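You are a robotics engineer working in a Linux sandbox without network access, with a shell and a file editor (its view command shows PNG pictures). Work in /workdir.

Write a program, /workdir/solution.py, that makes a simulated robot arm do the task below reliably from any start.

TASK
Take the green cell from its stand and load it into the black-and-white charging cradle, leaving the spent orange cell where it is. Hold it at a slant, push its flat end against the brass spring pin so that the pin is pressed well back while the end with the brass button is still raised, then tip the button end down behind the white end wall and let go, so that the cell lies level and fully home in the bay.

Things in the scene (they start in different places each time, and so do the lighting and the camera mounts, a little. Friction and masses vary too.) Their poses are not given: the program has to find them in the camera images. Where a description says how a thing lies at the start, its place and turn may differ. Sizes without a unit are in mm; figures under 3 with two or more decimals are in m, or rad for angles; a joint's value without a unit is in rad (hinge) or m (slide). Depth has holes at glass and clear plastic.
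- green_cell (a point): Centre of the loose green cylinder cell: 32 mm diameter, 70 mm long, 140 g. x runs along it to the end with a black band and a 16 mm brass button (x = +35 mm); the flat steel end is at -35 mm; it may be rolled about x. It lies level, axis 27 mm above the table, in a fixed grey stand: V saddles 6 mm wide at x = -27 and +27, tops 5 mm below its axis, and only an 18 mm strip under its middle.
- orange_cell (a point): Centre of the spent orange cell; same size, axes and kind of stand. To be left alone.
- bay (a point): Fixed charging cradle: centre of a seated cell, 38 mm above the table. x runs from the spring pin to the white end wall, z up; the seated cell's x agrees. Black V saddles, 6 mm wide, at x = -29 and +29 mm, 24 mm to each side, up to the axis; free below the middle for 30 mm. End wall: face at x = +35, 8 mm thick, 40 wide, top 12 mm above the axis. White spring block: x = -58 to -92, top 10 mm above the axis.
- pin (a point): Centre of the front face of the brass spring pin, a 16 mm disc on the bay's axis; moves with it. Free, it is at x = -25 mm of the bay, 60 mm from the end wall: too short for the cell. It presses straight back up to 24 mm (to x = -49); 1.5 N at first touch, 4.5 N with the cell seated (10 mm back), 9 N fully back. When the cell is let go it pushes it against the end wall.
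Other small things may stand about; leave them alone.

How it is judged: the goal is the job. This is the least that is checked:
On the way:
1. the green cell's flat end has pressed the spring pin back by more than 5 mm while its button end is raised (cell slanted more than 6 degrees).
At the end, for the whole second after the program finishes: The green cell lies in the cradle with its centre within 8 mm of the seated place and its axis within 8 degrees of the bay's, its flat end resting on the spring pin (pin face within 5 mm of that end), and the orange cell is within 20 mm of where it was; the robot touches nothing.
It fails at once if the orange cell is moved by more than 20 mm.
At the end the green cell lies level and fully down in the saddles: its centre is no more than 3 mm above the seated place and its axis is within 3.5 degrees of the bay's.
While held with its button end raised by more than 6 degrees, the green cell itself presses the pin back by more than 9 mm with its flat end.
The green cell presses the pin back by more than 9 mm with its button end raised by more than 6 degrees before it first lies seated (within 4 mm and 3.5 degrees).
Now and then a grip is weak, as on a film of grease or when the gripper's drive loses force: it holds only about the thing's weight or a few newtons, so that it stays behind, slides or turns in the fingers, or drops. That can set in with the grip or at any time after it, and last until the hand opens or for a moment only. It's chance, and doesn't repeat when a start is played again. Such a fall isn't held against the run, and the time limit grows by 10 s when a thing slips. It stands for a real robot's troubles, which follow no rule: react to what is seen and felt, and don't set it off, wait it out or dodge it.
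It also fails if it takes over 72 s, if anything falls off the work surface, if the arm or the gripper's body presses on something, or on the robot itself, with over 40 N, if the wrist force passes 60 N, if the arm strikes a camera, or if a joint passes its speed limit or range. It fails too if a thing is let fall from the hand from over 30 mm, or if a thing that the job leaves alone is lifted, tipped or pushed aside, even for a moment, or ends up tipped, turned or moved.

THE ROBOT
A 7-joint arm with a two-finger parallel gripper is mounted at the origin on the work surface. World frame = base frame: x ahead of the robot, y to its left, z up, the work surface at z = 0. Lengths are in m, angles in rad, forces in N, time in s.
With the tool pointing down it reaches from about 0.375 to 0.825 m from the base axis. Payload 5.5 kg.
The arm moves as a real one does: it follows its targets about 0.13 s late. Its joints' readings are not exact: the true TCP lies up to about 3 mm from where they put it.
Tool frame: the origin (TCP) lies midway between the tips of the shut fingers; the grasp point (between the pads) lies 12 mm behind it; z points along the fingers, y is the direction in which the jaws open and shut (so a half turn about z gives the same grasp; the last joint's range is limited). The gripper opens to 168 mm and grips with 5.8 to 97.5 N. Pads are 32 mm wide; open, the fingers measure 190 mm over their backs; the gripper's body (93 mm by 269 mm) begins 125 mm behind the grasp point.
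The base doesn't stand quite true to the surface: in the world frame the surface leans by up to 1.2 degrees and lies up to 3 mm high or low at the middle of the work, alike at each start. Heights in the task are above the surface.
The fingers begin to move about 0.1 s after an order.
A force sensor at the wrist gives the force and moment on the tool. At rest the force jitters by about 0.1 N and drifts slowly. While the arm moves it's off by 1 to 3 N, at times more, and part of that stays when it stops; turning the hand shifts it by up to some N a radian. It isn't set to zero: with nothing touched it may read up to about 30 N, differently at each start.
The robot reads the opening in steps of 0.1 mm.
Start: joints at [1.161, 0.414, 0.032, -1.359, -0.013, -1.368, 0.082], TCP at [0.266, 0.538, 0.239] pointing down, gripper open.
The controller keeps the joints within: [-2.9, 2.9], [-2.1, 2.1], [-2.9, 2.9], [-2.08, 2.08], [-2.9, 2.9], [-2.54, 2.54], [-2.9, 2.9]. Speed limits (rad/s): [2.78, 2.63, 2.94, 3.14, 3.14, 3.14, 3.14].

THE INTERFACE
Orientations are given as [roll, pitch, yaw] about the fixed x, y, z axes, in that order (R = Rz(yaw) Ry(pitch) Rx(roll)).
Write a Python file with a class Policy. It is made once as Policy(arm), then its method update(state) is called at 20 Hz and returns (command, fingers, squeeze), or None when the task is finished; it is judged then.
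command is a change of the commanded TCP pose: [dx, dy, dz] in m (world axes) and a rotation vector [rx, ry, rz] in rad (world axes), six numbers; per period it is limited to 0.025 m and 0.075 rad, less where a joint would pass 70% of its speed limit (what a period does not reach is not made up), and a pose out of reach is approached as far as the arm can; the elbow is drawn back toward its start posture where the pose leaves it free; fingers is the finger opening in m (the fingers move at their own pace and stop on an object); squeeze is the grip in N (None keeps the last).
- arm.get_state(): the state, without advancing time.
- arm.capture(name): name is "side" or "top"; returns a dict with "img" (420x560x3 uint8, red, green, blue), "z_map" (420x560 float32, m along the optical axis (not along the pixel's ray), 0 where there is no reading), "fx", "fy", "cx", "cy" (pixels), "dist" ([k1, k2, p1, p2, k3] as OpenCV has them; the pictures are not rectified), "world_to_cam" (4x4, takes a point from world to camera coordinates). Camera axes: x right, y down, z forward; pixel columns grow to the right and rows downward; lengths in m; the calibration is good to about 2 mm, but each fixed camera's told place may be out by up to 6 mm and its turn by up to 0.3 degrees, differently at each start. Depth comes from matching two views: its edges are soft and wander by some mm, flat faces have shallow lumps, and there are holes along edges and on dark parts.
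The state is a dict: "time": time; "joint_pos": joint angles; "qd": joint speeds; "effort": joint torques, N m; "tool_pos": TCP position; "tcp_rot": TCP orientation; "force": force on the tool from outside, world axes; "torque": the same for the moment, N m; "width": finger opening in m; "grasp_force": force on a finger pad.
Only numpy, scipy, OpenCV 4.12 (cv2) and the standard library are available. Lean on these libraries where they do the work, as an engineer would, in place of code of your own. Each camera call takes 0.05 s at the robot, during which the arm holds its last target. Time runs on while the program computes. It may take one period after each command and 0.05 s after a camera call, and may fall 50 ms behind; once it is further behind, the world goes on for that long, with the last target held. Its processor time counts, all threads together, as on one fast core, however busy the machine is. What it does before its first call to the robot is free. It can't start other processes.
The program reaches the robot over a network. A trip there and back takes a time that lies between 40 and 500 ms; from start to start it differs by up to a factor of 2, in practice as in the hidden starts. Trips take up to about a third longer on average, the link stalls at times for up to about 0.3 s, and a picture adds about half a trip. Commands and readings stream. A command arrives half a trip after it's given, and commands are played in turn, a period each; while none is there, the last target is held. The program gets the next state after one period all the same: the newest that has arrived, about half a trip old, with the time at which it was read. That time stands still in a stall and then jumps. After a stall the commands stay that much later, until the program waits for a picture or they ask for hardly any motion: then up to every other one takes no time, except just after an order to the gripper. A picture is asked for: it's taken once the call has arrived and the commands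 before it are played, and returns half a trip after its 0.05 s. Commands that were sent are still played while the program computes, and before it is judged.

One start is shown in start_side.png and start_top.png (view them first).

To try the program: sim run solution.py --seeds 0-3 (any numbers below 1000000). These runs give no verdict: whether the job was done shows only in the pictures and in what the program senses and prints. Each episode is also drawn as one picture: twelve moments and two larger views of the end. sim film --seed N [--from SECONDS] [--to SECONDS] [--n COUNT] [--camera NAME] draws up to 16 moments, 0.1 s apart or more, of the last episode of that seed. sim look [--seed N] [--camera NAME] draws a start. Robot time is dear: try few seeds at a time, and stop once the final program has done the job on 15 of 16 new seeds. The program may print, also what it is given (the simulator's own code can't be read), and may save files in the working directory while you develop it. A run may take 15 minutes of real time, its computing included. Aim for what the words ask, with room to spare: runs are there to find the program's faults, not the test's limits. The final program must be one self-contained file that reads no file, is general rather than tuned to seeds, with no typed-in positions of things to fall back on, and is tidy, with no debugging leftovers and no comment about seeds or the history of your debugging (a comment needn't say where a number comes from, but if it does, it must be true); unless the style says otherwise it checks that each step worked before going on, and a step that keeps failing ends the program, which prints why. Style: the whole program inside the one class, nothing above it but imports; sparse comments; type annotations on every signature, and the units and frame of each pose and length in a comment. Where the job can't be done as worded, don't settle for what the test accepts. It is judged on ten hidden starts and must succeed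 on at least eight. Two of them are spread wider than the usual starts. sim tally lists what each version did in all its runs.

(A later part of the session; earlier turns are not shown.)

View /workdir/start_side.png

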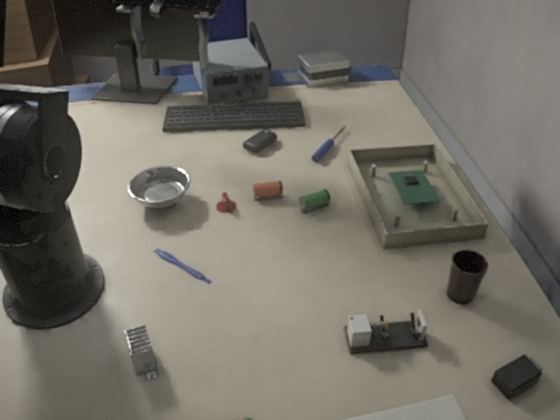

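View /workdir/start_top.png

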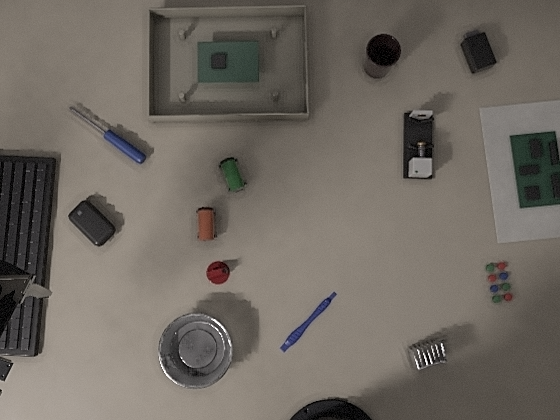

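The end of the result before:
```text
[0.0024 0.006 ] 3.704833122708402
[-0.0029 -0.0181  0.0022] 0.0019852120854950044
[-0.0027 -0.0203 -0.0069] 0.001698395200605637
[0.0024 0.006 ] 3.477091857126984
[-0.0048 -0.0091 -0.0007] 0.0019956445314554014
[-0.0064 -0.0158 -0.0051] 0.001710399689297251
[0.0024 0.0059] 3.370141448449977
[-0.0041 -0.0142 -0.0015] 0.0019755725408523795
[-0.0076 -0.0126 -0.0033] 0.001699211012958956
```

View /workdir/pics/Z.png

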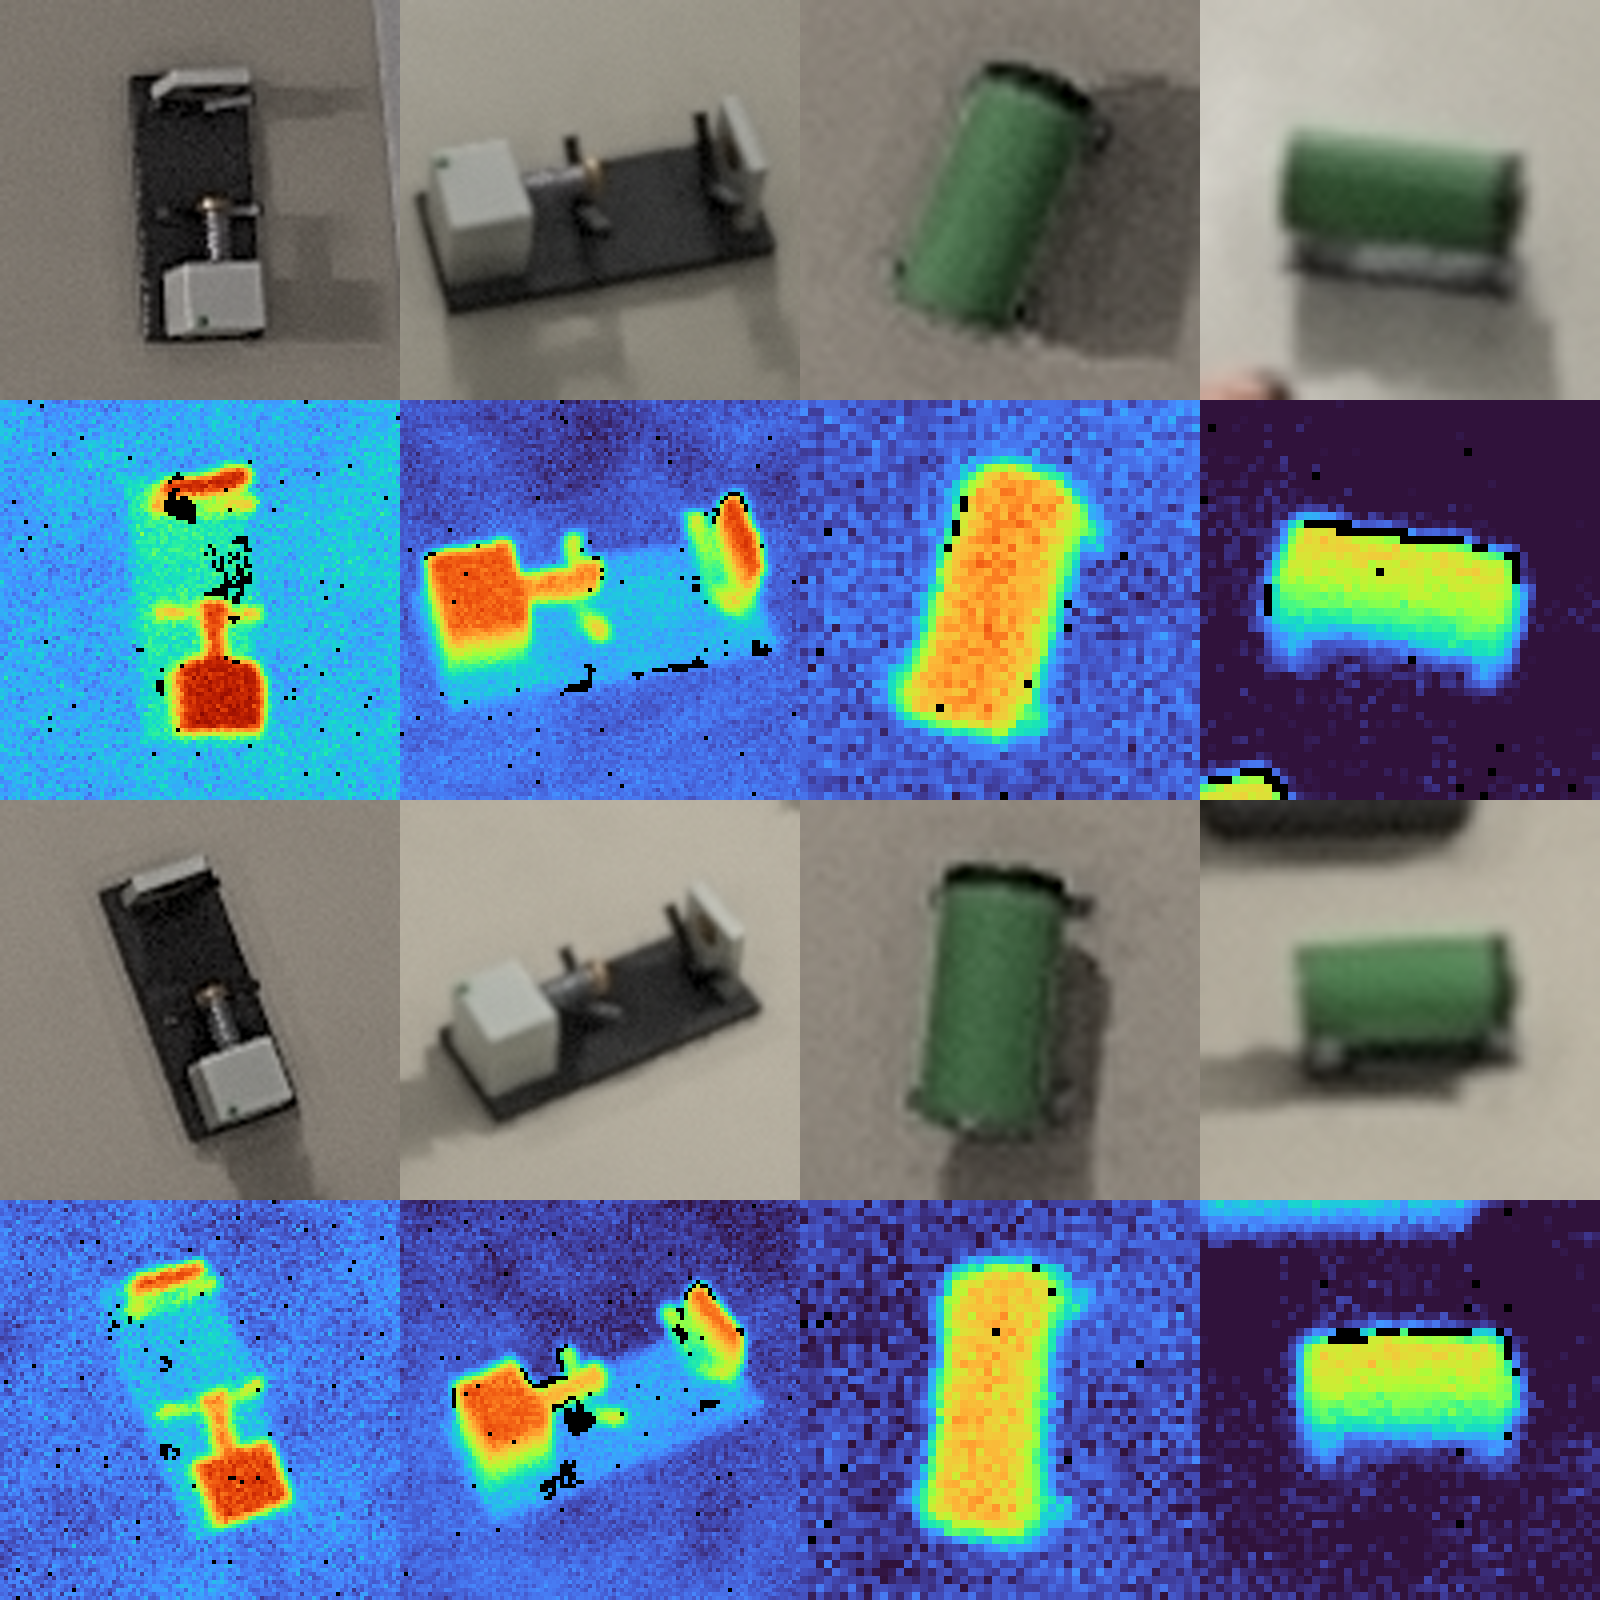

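```bash
cd /workdir; cat > lib.py <<'E'
import pickle,glob,numpy as np,cv2
from scipy.optimize import minimize,least_squares
from scipy.ndimage import map_coordinates
np.set_printoptions(precision=4,suppress=True,linewidth=160)
def cloud(c):
    K=np.array([[c['fx'],0,c['cx']],[0,c['fy'],c['cy']],[0,0,1]])
    v,u=np.mgrid[:420,:560]
    n=cv2.undistortPoints(np.stack([u,v],-1).reshape(-1,1,2).astype(np.float64),K,c['dist']).reshape(420,560,2)
    z=c['z_map'];P=np.dstack([n*z[...,None],z]);T=np.linalg.inv(c['world_to_cam'])
    P=P@T[:3,:3].T+T[:3,3];P[z==0]=np.nan
    return P
def plane(P):
    P=P.reshape(-1,3);P=P[(P[:,0]>.3)&(P[:,0]<.8)&(abs(P[:,1])<.4)]
    m=abs(P[:,2])<.02;A=np.c_[P[:,0],P[:,1],np.ones(len(P))]
    for t in (.01,.006,.005,.005):
        k=np.linalg.lstsq(A[m],P[m,2],rcond=None)[0];e=P[:,2]-A@k;m=abs(e)<t
    return k
def proj(c,P):
    T=c['world_to_cam'];Q=P@T[:3,:3].T+T[:3,3];n=Q[...,:2]/Q[...,2:]
    n=n*(1+c['dist'][0]*(n**2).sum(-1,keepdims=True))
    return n*[c['fx'],c['fy']]+[c['cx'],c['cy']]
E
cat > v3.py <<'E'
from lib import *
from scipy.spatial.transform import Rotation as R
rows=[];E=[]
for f in sorted(glob.glob('data/g*.pkl')):
    d=pickle.load(open(f,'rb'));row=[]
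    for j in (0,1):
        c=d['caps'][j][1];P=cloud(c);k=plane(P);h=P[...,2]-P[...,0]*k[0]-P[...,1]*k[1]-k[2]
        E.append(cv2.applyColorMap(np.clip(np.nan_to_num(cv2.blur(np.nan_to_num(h),(5,5)))/.005*128+128,0,255).astype(np.uint8),cv2.COLORMAP_TURBO))
        m=((h>.042)&(h<.058)&(c['img'].min(-1)>70)&(P[...,1]<0)&(P[...,1]>-.4)&(P[...,0]>.4)&(P[...,0]<.73)).astype(np.uint8)
        n,l,s,_=cv2.connectedComponentsWithStats(m);o=np.argsort(-s[1:,4])+1
        b=P[l==o[0]].mean(0);w=[P[l==i].mean(0) for i in o[1:]];w=min(w,key=lambda p:abs(np.linalg.norm(p-b)-.114))
        ex=(w-b);L=np.linalg.norm(ex);ez=np.array([-k[0],-k[1],1]);ez/=np.linalg.norm(ez);ex-=ez*(ex@ez);ex/=np.linalg.norm(ex);ey=np.cross(ez,ex)
        O=b+ex*.075;O[2]=O[0]*k[0]+O[1]*k[1]+k[2]
        print(f,j,O,np.degrees(np.arctan2(ex[1],ex[0])),L,np.median(h[l==o[0]]))
        for z in (.008,.048):
            y,x=np.mgrid[50:-50:-.5,-120:80:.5]/1000
            uv=proj(c,O+x[...,None]*ex+y[...,None]*ey+z*ez).astype(np.float32)
            im=cv2.remap(c['img'],uv[...,0],uv[...,1],cv2.INTER_CUBIC)[...,::-1].copy()
            im[::20,::20]=(0,0,255);im[100,::4]=(0,255,0);im[::4,240]=(0,255,0)
            row.append(im)
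    rows.append(np.hstack(row))
cv2.imwrite('pics/Z.png',np.vstack(rows));cv2.imwrite('pics/E.png',np.vstack([np.hstack(E[0:6:2]),np.hstack(E[1:6:2])]))
E
python3 v3.py
```

View /workdir/pics/Z.png

View /workdir/pics/E.png

```text
data/g0_879.pkl 0 [ 0.5617 -0.2569  0.0068] -2.3742968249642336 0.11329959592206106 0.04692300624831767
data/g0_879.pkl 1 [ 0.5622 -0.2483 -0.0019] 4.2453163472388225 0.11322154196437345 0.04701130372365332
data/g1_882.pkl 0 [ 0.5429 -0.0935  0.0001] 17.567853593836453 0.11291657069112582 0.047241290474492645
data/g1_882.pkl 1 [ 0.5489 -0.1104 -0.0033] 19.25299349634879 0.11403252813365689 0.04696910119578701
data/g2_880.pkl 0 [ 0.5224 -0.1583  0.0007] -20.213223721368077 0.11150421771091297 0.04873322776679699
data/g2_880.pkl 1 [ 0.517  -0.1628 -0.001 ] -18.44867164389978 0.11103053540508408 0.04654901472295267
data/g3_881.pkl 0 [ 0.6129 -0.1847  0.0068] -15.010903647844374 0.11467162009192745 0.047406818132805846
data/g3_881.pkl 1 [ 0.6143 -0.1847 -0.001 ] -15.393362336432384 0.11255012359556593 0.04754591678843609
data/g4_1930.pkl 0 [ 0.4844 -0.0623 -0.0065] -8.297119270050706 0.10817893215265335 0.048975247417597526
data/g4_1930.pkl 1 [ 0.4835 -0.0692  0.003 ] -8.137114398650652 0.10686457420820804 0.04814056698095183
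data/g5_1927.pkl 0 [ 0.6322 -0.2211 -0.0041] -15.326196773241639 0.11672394832020952 0.047005425099164486
data/g5_1927.pkl 1 [ 0.6379 -0.2254 -0.0013] -16.85348261190765 0.11319072293968169 0.04705071307671236
```

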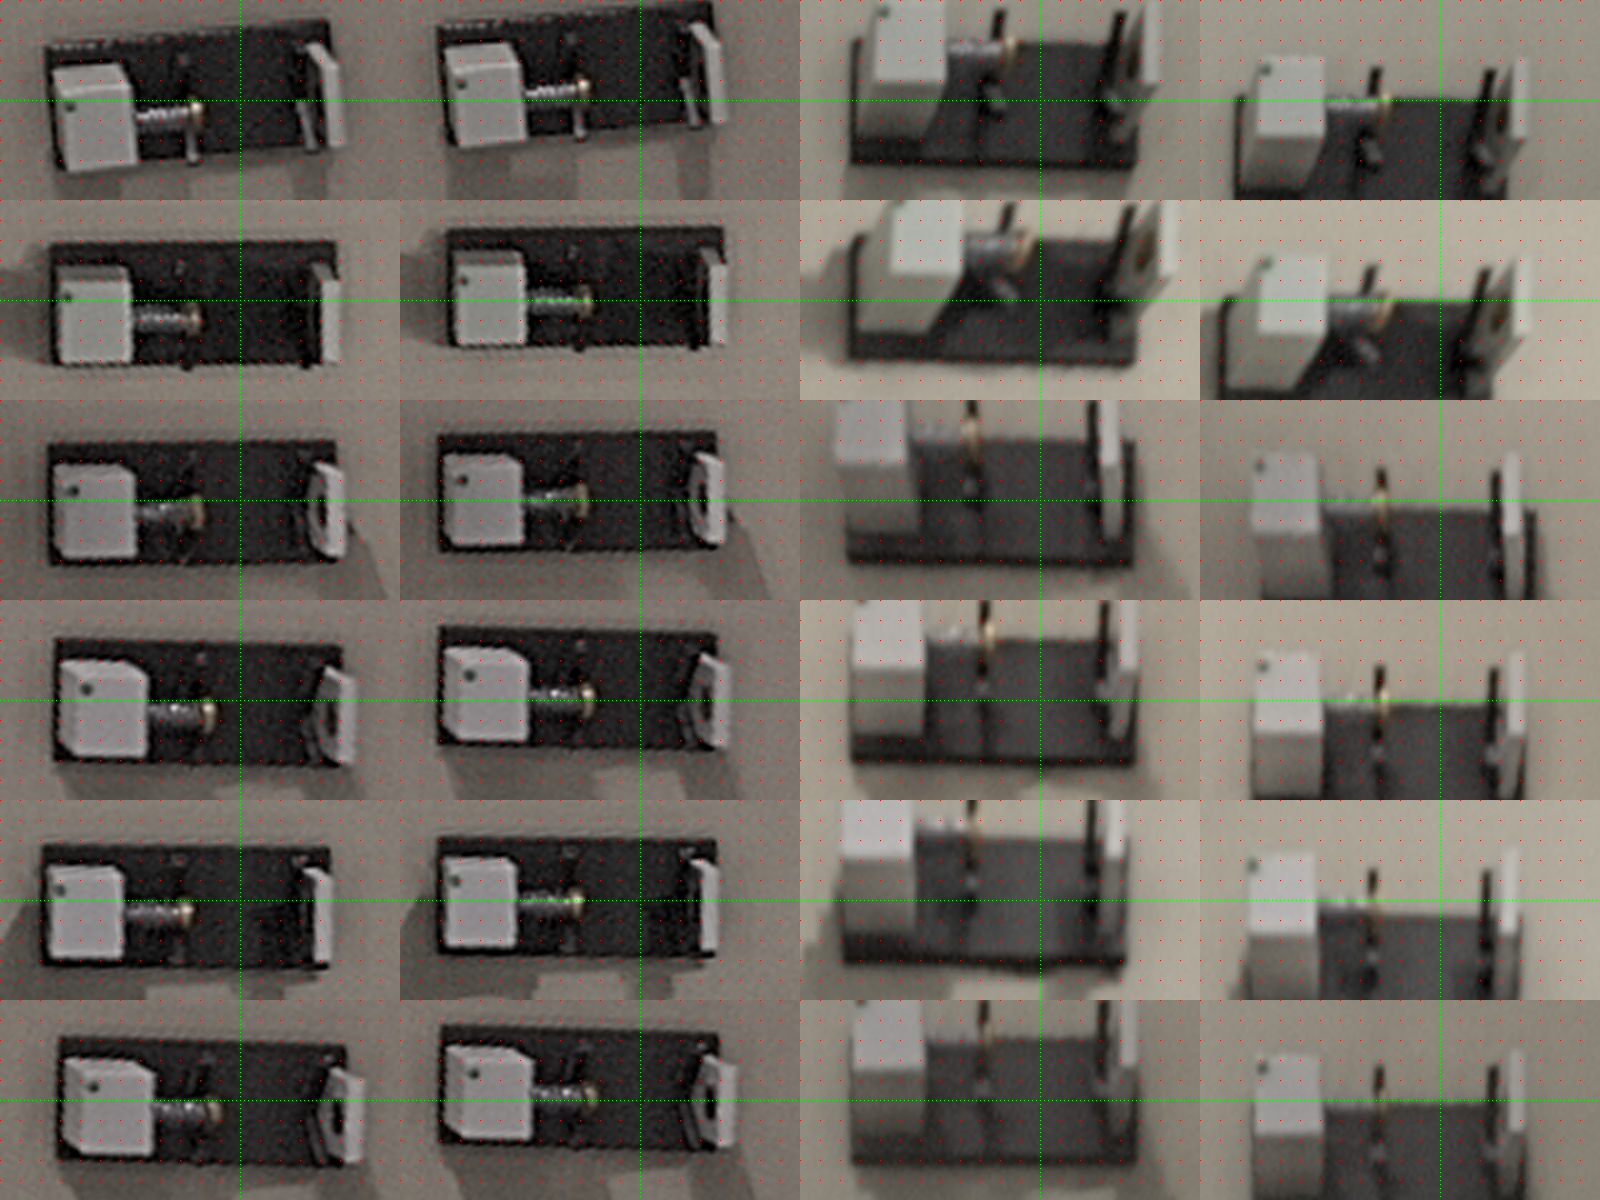

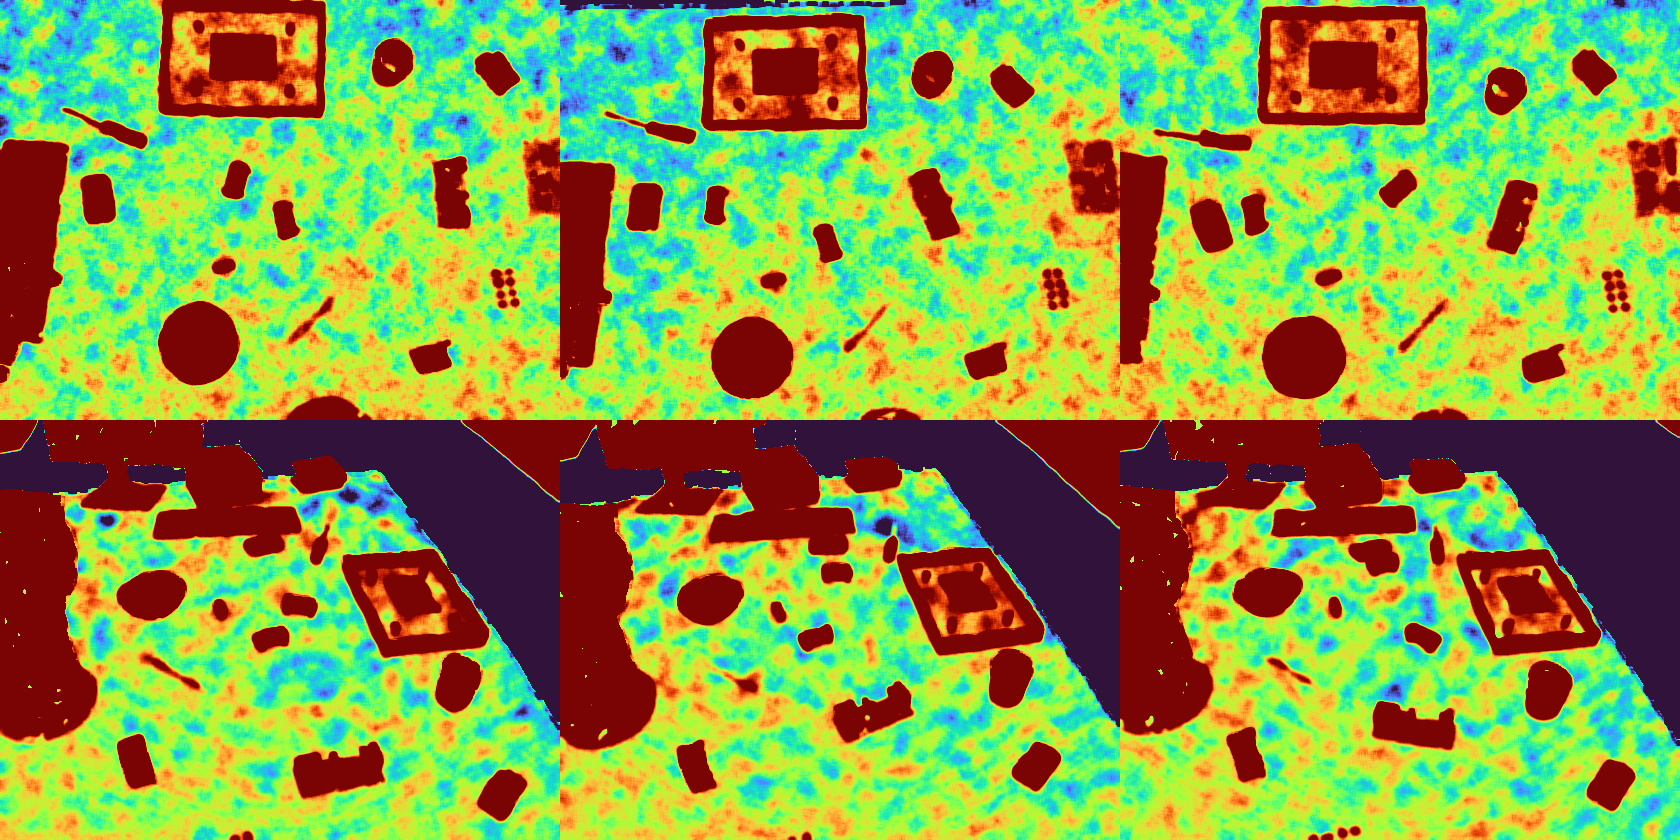

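```bash
cd /workdir; (cat lib.py; cat <<'E'
from scipy.spatial.transform import Rotation as Ro
class Policy:
    def __init__(s, arm):
        s.arm=arm; s.g=s.run(); s.w=.168; s.sq=None; s.log=[]; s.caps=[]
    def update(s, st):
        s.st=st
        try: c=next(s.g)
        except StopIteration:
            pickle.dump((s.log,s.caps),open('data/e1.pkl','wb')); return None
        s.log.append((st,s.p.copy()))
        return c,s.w,s.sq
    def R(s,p): return Ro.from_euler('xyz',[np.pi,-p[4],p[3]])
    def move(s,q,v=.3):
        q=np.array(q,float);a=s.p.copy();n=int(max(np.linalg.norm(q[:3]-a[:3])/v,abs(q[3:]-a[3:]).max()/.8)*20*1.57)+3
        for i in range(1,n+1):
            b=a+(q-a)*(1-np.cos(np.pi*i/n))/2
            c=np.r_[b[:3]-s.p[:3],(s.R(b)*s.R(s.p).inv()).as_rotvec()];s.p=b
            yield c
    def wait(s,n):
        for i in range(n): yield np.zeros(6)
    def snap(s,name):
        yield from s.wait(5)
        a=s.arm.capture('top');b=s.arm.capture('side')
        yield from s.wait(1)
        s.caps.append((name,a,b,s.st,s.p.copy()));print(name,s.st['time'],s.st['tool_pos']-s.p[:3],s.st['force'],s.st['width'],s.st['grasp_force'],s.st['joint_pos'])
    def run(s):
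        s.p=np.r_[s.st['tool_pos'],s.st['tcp_rot'][2],0]
        yield from s.snap('start')
        C=[]
        for c in s.caps[0][1:3]:
            P=cloud(c);im=c['img'].astype(float)
            m=(im[...,1]>1.2*im[...,0])&(im[...,1]>1.2*im[...,2])&(P[...,0]>.4)&(P[...,0]<.7)&(abs(P[...,1]-.15)<.25)&(P[...,2]>.01)
            C.append(P[m])
        Q=C[0][:,:2];a=np.linalg.svd(Q-Q.mean(0),full_matrices=False)[2][0];a*=np.sign(a[0]);yaw=np.arctan2(a[1],a[0])
        c=(C[0].mean(0)+C[1].mean(0)+[0,.008,0])/2;c[:2]+=a*.003;print(c,yaw)
        s.w=0
        yield from s.move([c[0],c[1],.12,yaw,0]);yield from s.snap('shut')
        s.w=.07
        yield from s.move([c[0],c[1],.09,yaw,0]);yield from s.wait(10);yield from s.snap('open')
        yield from s.move([c[0],c[1],.014,yaw,0],.1);yield from s.snap('down')
        s.w=0;s.sq=12
        yield from s.wait(25);yield from s.snap('grip');s.sq=50
        yield from s.wait(8)
        yield from s.move([c[0],c[1],.09,yaw,0],.1);yield from s.snap('lift')
        b=[.545,-.10];y=np.radians(18)
        for t in (0,.5,.8,-.5):
            yield from s.move([b[0],b[1],.085,y,t]);yield from s.snap('bay%g'%t)
E
) > exp1.py; sim run exp1.py --seeds 1; cat > v4.py <<'E'
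from lib import *
log,caps=pickle.load(open('data/e1.pkl','rb'));T=[]
for n,a,b,st,p in caps[1:]:
    r=[]
    for c in (a,b):
        u,v=proj(c,st['tool_pos']).astype(int);im=np.pad(c['img'],((60,60),(60,60),(0,0)))[v:v+100,u+10:u+110,::-1]
        im=cv2.resize(im,(350,350),interpolation=cv2.INTER_CUBIC);cv2.putText(im,n,(5,20),0,.7,(0,255,255));cv2.circle(im,(175,210),2,(0,0,255));r.append(im)
    T.append(np.vstack(r))
T.append(T[0]*0)
cv2.imwrite('pics/Z.png',np.vstack([np.hstack(T[:5]),np.hstack(T[5:10])]))
E
python3 v4.py; ls pics
```

View /workdir/pics/Z.png

```text
seed 1: ran (27.27 s)
  peaks (forces smoothed over 0.04 s; joint_speed as a share of its limit): {'wrist_N': 16.89, 'joint_speed': 0.7}
  printed:
    start 0.9333 [0. 0. 0.] [ 1.3141 -8.99   -4.1204] 0.167688 0.0 [ 1.1605  0.4145  0.0322 -1.3597 -0.0131 -1.3684  0.0815]
    [0.5311 0.3519 0.0281] -0.09339219893714873
    shut 4.5917 [0.0001 0.0005 0.0005] [ 0.5124 -8.9179 -4.453 ] 0.000408 0.0 [ 0.7365  0.6127 -0.1346 -1.3677  0.0842 -1.1667  0.6861]
    open 6.4917 [0.0002 0.0003 0.0005] [ 0.4266 -9.0749 -4.1824] 0.06997199999999999 0.0 [ 0.7025  0.6242 -0.0789 -1.4172  0.0518 -1.1021  0.7085]
    down 8.9583 [-0.0001 -0.     -0.0004] [ 0.5648 -8.8605 -3.8925] 0.06997199999999999 0.0 [ 0.6734  0.6975 -0.0325 -1.4939  0.0256 -0.9518  0.7271]
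    grip 11.3417 [0.0002 0.0003 0.0006] [  0.2728 -11.677   -3.5155] 0.031722 11.99981153011322 [ 0.6586  0.69   -0.0095 -1.5014  0.0075 -0.9501  0.7405]
    lift 14.15 [0.0004 0.0004 0.0007] [ 1.084  -8.8882 -5.7121] 0.031518 30.062100291252136 [ 0.645   0.6004  0.0116 -1.4443 -0.0074 -1.0964  0.7514]
    bay0 17.8083 [0.0001 0.0001 0.0006] [ 1.0578 -8.7887 -5.6883] 0.031518 30.06202518939972 [-0.0673  0.4686 -0.0497 -1.6866  0.0266 -0.9869 -0.4403]
    bay0.5 20.025 [0.0004 0.0007 0.0006] [ 0.6323 -9.4333 -6.2294] 0.031518 30.061519145965576 [-0.2364  0.2807 -0.1649 -2.0678  0.7715 -0.5299 -1.3256]
    bay0.8 21.9 [-0.0049  0.0042 -0.0045] [ 0.3681 -9.3672 -5.911 ] 0.031416 49.999510645866394 [ 0.1596  0.9273 -1.1459 -2.0746  1.803  -1.3506 -2.22  ]
    bay-0.5 25.7167 [-0.0055  0.0047 -0.0057] [ 1.4673 -8.9271 -6.0128] 0.031416 49.99996304512024 [ 0.2338  1.1614 -0.6288 -0.8666  0.3214 -1.7434 -0.5263]
seed 1 drawn, picture: /workdir/pics/film_7_1.png
1 run
E.png
S.png
T.png
Z.png
film_7_1.png
```

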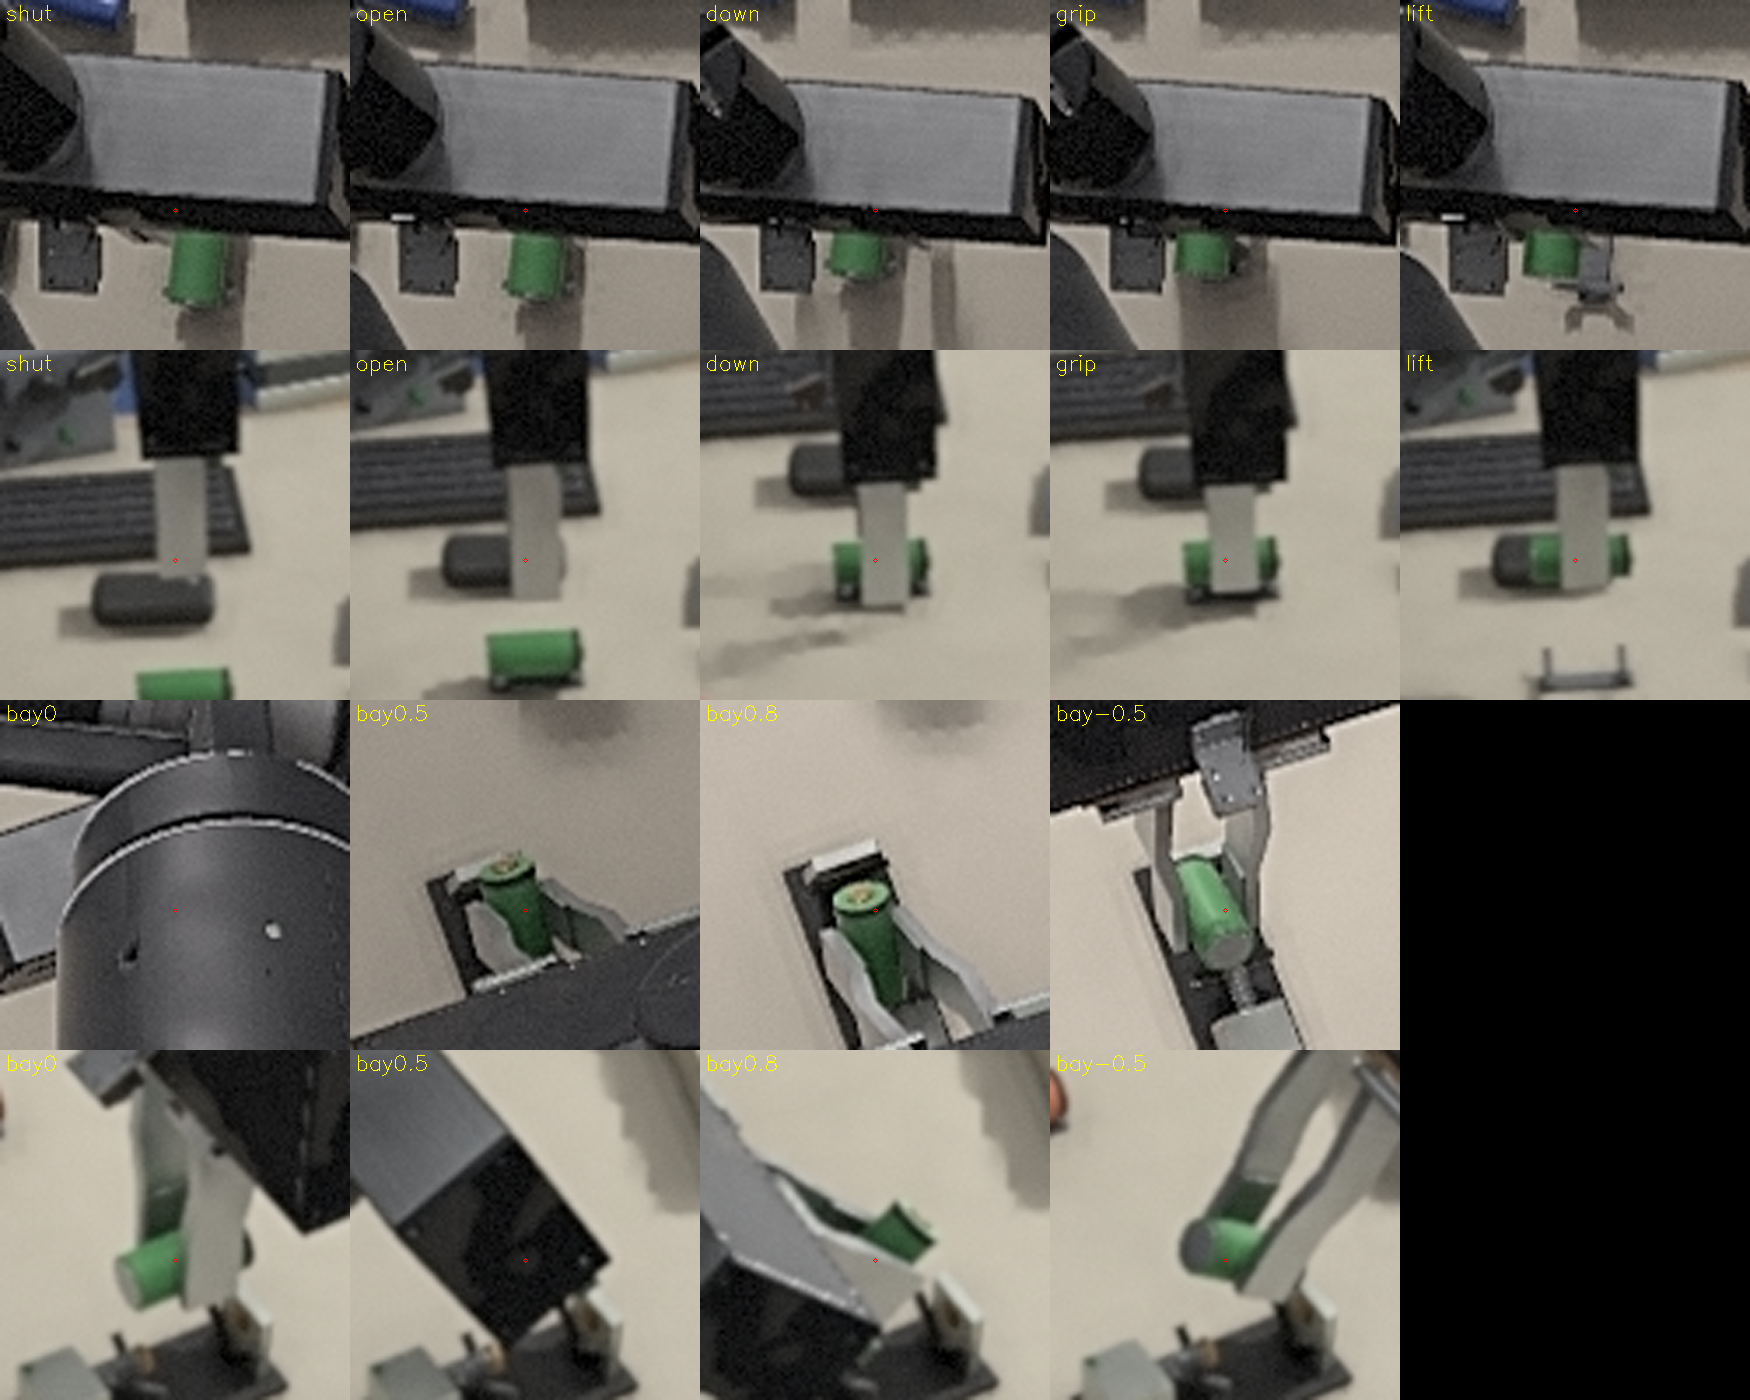

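```bash
cd /workdir; cat > v5.py <<'E'
from lib import *
from scipy.spatial.transform import Rotation as Ro
log,caps=pickle.load(open('data/e1.pkl','rb'))
last=None
for st,p in log:
    k=(round(st['grasp_force']),round(st['width'],4))
    if k!=last and st['time']>8: print(round(st['time'],2),k,st['force'])
    last=k
def fk(q,d,sg):
    R=np.eye(3);p=np.zeros(3)
    for i in range(7):
        R=R@Ro.from_rotvec(np.eye(3)[2 if i%2==0 else 1]*q[i]*sg[i]).as_matrix()
        if i==0:p=p+[0,0,d[0]]
        if i in(1,3,5):p=p+R[:,2]*d[(i+1)//2]
    return p,R
L=log[::10]
for sg in ([1,1,1,-1,1,-1,1],):
    r=least_squares(lambda d:np.concatenate([fk(s['joint_pos'],d,sg)[0]-s['tool_pos'] for s,_ in L]),[.3,.4,.4,.3]);print(r.x,abs(r.fun).max())
print(fk(L[0][0]['joint_pos'],r.x,sg)[1],Ro.from_euler('xyz',L[0][0]['tcp_rot']).as_matrix())
rows=[]
for n,a,b,st,p in caps[1:]:
  if n in('shut','open','bay0','bay-0.5','bay0.8'):
    R=Ro.from_euler('xyz',st['tcp_rot']).as_matrix();im=np.zeros((800,360,3),np.uint8)
    for c,col in((a,(0,255,255)),(b,(255,128,0))):
        Q=(cloud(c).reshape(-1,3)-st['tool_pos'])@R*1000;Q=Q[(abs(Q[:,0])<45)&(abs(Q[:,1])<75)&(Q[:,2]<15)&(Q[:,2]>-150)]
        for q in Q:
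            cv2.circle(im,(int(180+q[0]*2.4),int(360+q[2]*2.4)),1,col,-1)
            if abs(q[0])<20:cv2.circle(im,(int(180+q[1]*2.4),int(760+q[2]*2.4)),1,col,-1)
    im[::24,::4]=90;im[::4,12::24]=90;im[:,180]=(0,0,255);im[[360,760]]=(0,0,255);rows.append(im)
cv2.imwrite('pics/Z.png',np.hstack(rows))
for st,p in log[95:175:2]:print(round(st['time'],2),st['tool_pos'],p[:3],st['force'])
E
python3 v5.py
```

View /workdir/pics/Z.png

View /workdir/pics/film_7_1.png

```text
9.31 (0, 0.0697) [ 0.8155 -8.9533 -3.9878]
9.36 (0, 0.064) [ 0.6626 -9.0816 -3.9412]
9.41 (0, 0.0549) [ 0.6515 -8.8115 -4.0577]
9.52 (1, 0.032) [  1.6149 -12.8229  -2.7416]
9.56 (12, 0.0317) [  1.3307 -10.4233  -4.1231]
11.62 (30, 0.0315) [  0.2044 -11.6092  -3.0506]
21.9 (50, 0.0314) [ 0.3681 -9.3672 -5.911 ]
[0.3532 0.4143 0.4231 0.4022] 0.1065828579650313
[[-0.4437 -0.8962 -0.0004]
 [-0.8962  0.4437 -0.0008]
 [ 0.0009  0.     -1.    ]] [[ 0.4437  0.8962 -0.0004]
 [ 0.8962 -0.4437 -0.0008]
 [-0.0009 -0.     -1.    ]]
7.04 [0.5316 0.3527 0.0881] [0.5311 0.3519 0.0566] [ 1.1497 -8.8008 -4.0491]
7.16 [0.5323 0.3531 0.0846] [0.5311 0.3519 0.0474] [ 0.3687 -8.0339 -3.4912]
7.24 [0.5323 0.353  0.0796] [0.5311 0.3519 0.0385] [ 0.5643 -9.4887 -4.0239]
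7.34 [0.5315 0.3524 0.0719] [0.5311 0.3519 0.0304] [-0.1979 -9.4001 -3.827 ]
7.43 [0.5316 0.3524 0.0646] [0.5311 0.3519 0.0236] [ 0.8595 -8.887  -3.5265]
7.55 [0.5314 0.3522 0.054 ] [0.5311 0.3519 0.0184] [ 0.3004 -9.712  -3.9462]
7.64 [0.5311 0.3521 0.0453] [0.5311 0.3519 0.0151] [ 0.2535 -9.298  -3.8559]
7.74 [0.531  0.352  0.0364] [0.5311 0.3519 0.014 ] [ 0.5306 -9.7621 -2.8239]
7.85 [0.531  0.352  0.0281] [0.5311 0.3519 0.014 ] [ 0.1042 -8.3151 -4.4336]
7.96 [0.531  0.3519 0.0214] [0.5311 0.3519 0.014 ] [ 1.4423 -8.6491 -3.8504]
8.05 [0.531  0.352  0.0174] [0.5311 0.3519 0.014 ] [ 0.2452 -8.4533 -4.6946]
9.0 [0.531  0.3519 0.0136] [0.5311 0.3519 0.014 ] [ 0.6727 -8.9393 -3.8074]
9.11 [0.531  0.352  0.0139] [0.5311 0.3519 0.014 ] [ 0.6666 -9.2247 -3.9247]
9.22 [0.5312 0.3521 0.0143] [0.5311 0.3519 0.014 ] [ 0.8303 -9.0488 -3.5982]
9.31 [0.5313 0.352  0.0145] [0.5311 0.3519 0.014 ] [ 0.8155 -8.9533 -3.9878]
9.36 [0.5312 0.352  0.0146] [0.5311 0.3519 0.014 ] [ 0.6626 -9.0816 -3.9412]
9.52 [0.5312 0.3518 0.0145] [0.5311 0.3519 0.014 ] [  1.6149 -12.8229  -2.7416]
9.62 [0.5312 0.3518 0.0145] [0.5311 0.3519 0.014 ] [  0.9142 -10.2347  -3.9041]
9.72 [0.5312 0.3518 0.0145] [0.5311 0.3519 0.014 ] [  1.1447 -10.7792  -3.6671]
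9.81 [0.5312 0.3519 0.0145] [0.5311 0.3519 0.014 ] [  0.3663 -11.6631  -3.128 ]
9.92 [0.5312 0.3519 0.0145] [0.5311 0.3519 0.014 ] [  0.264  -11.7454  -3.208 ]
9.99 [0.5312 0.3519 0.0145] [0.5311 0.3519 0.014 ] [  0.1983 -11.8177  -3.4045]
10.07 [0.5312 0.352  0.0145] [0.5311 0.3519 0.014 ] [  0.4575 -11.8029  -3.272 ]
10.19 [0.5312 0.3521 0.0145] [0.5311 0.3519 0.014 ] [  0.4563 -11.6765  -3.2355]
10.3 [0.5312 0.3521 0.0145] [0.5311 0.3519 0.014 ] [  0.4206 -11.8965  -3.2896]
10.38 [0.5312 0.3522 0.0145] [0.5311 0.3519 0.014 ] [  0.4023 -11.838   -3.311 ]
11.34 [0.5313 0.3522 0.0146] [0.5311 0.3519 0.014 ] [  0.2728 -11.677   -3.5155]
11.44 [0.5312 0.3522 0.0145] [0.5311 0.3519 0.014 ] [  0.3819 -11.7435  -3.4118]
11.56 [0.5312 0.3522 0.0145] [0.5311 0.3519 0.014 ] [  0.3841 -11.6602  -3.4393]
11.67 [0.5312 0.3522 0.0146] [0.5311 0.3519 0.014 ] [  0.0637 -11.5675  -3.2276]
11.77 [0.5312 0.3522 0.0145] [0.5311 0.3519 0.0143] [  0.4162 -11.5208  -1.5569]
11.86 [0.5313 0.3522 0.0146] [0.5311 0.3519 0.0165] [  0.4472 -11.7536  -3.2117]
11.97 [0.5313 0.3522 0.0145] [0.5311 0.3519 0.0207] [  0.4822 -11.637   -3.1109]
12.07 [0.5313 0.3522 0.0146] [0.5311 0.3519 0.0268] [  0.4768 -11.6275  -3.4061]
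12.15 [0.5313 0.3523 0.0147] [0.5311 0.3519 0.0343] [  0.6977 -10.4534  -5.0723]
12.23 [0.5316 0.3529 0.0155] [0.5311 0.3519 0.0429] [ 0.3997 -8.4905 -6.0299]
12.31 [0.5318 0.3532 0.0173] [0.5311 0.3519 0.052 ] [ 1.8358 -8.428  -6.2211]
12.41 [0.5299 0.3516 0.0217] [0.5311 0.3519 0.0611] [-0.0042 -9.6692 -5.9349]
12.55 [0.5308 0.3519 0.0324] [0.5311 0.3519 0.0697] [ 1.5858 -8.8596 -4.9848]
12.66 [0.5313 0.3523 0.0416] [0.5311 0.3519 0.0772] [ 0.7933 -9.1549 -5.233 ]
```

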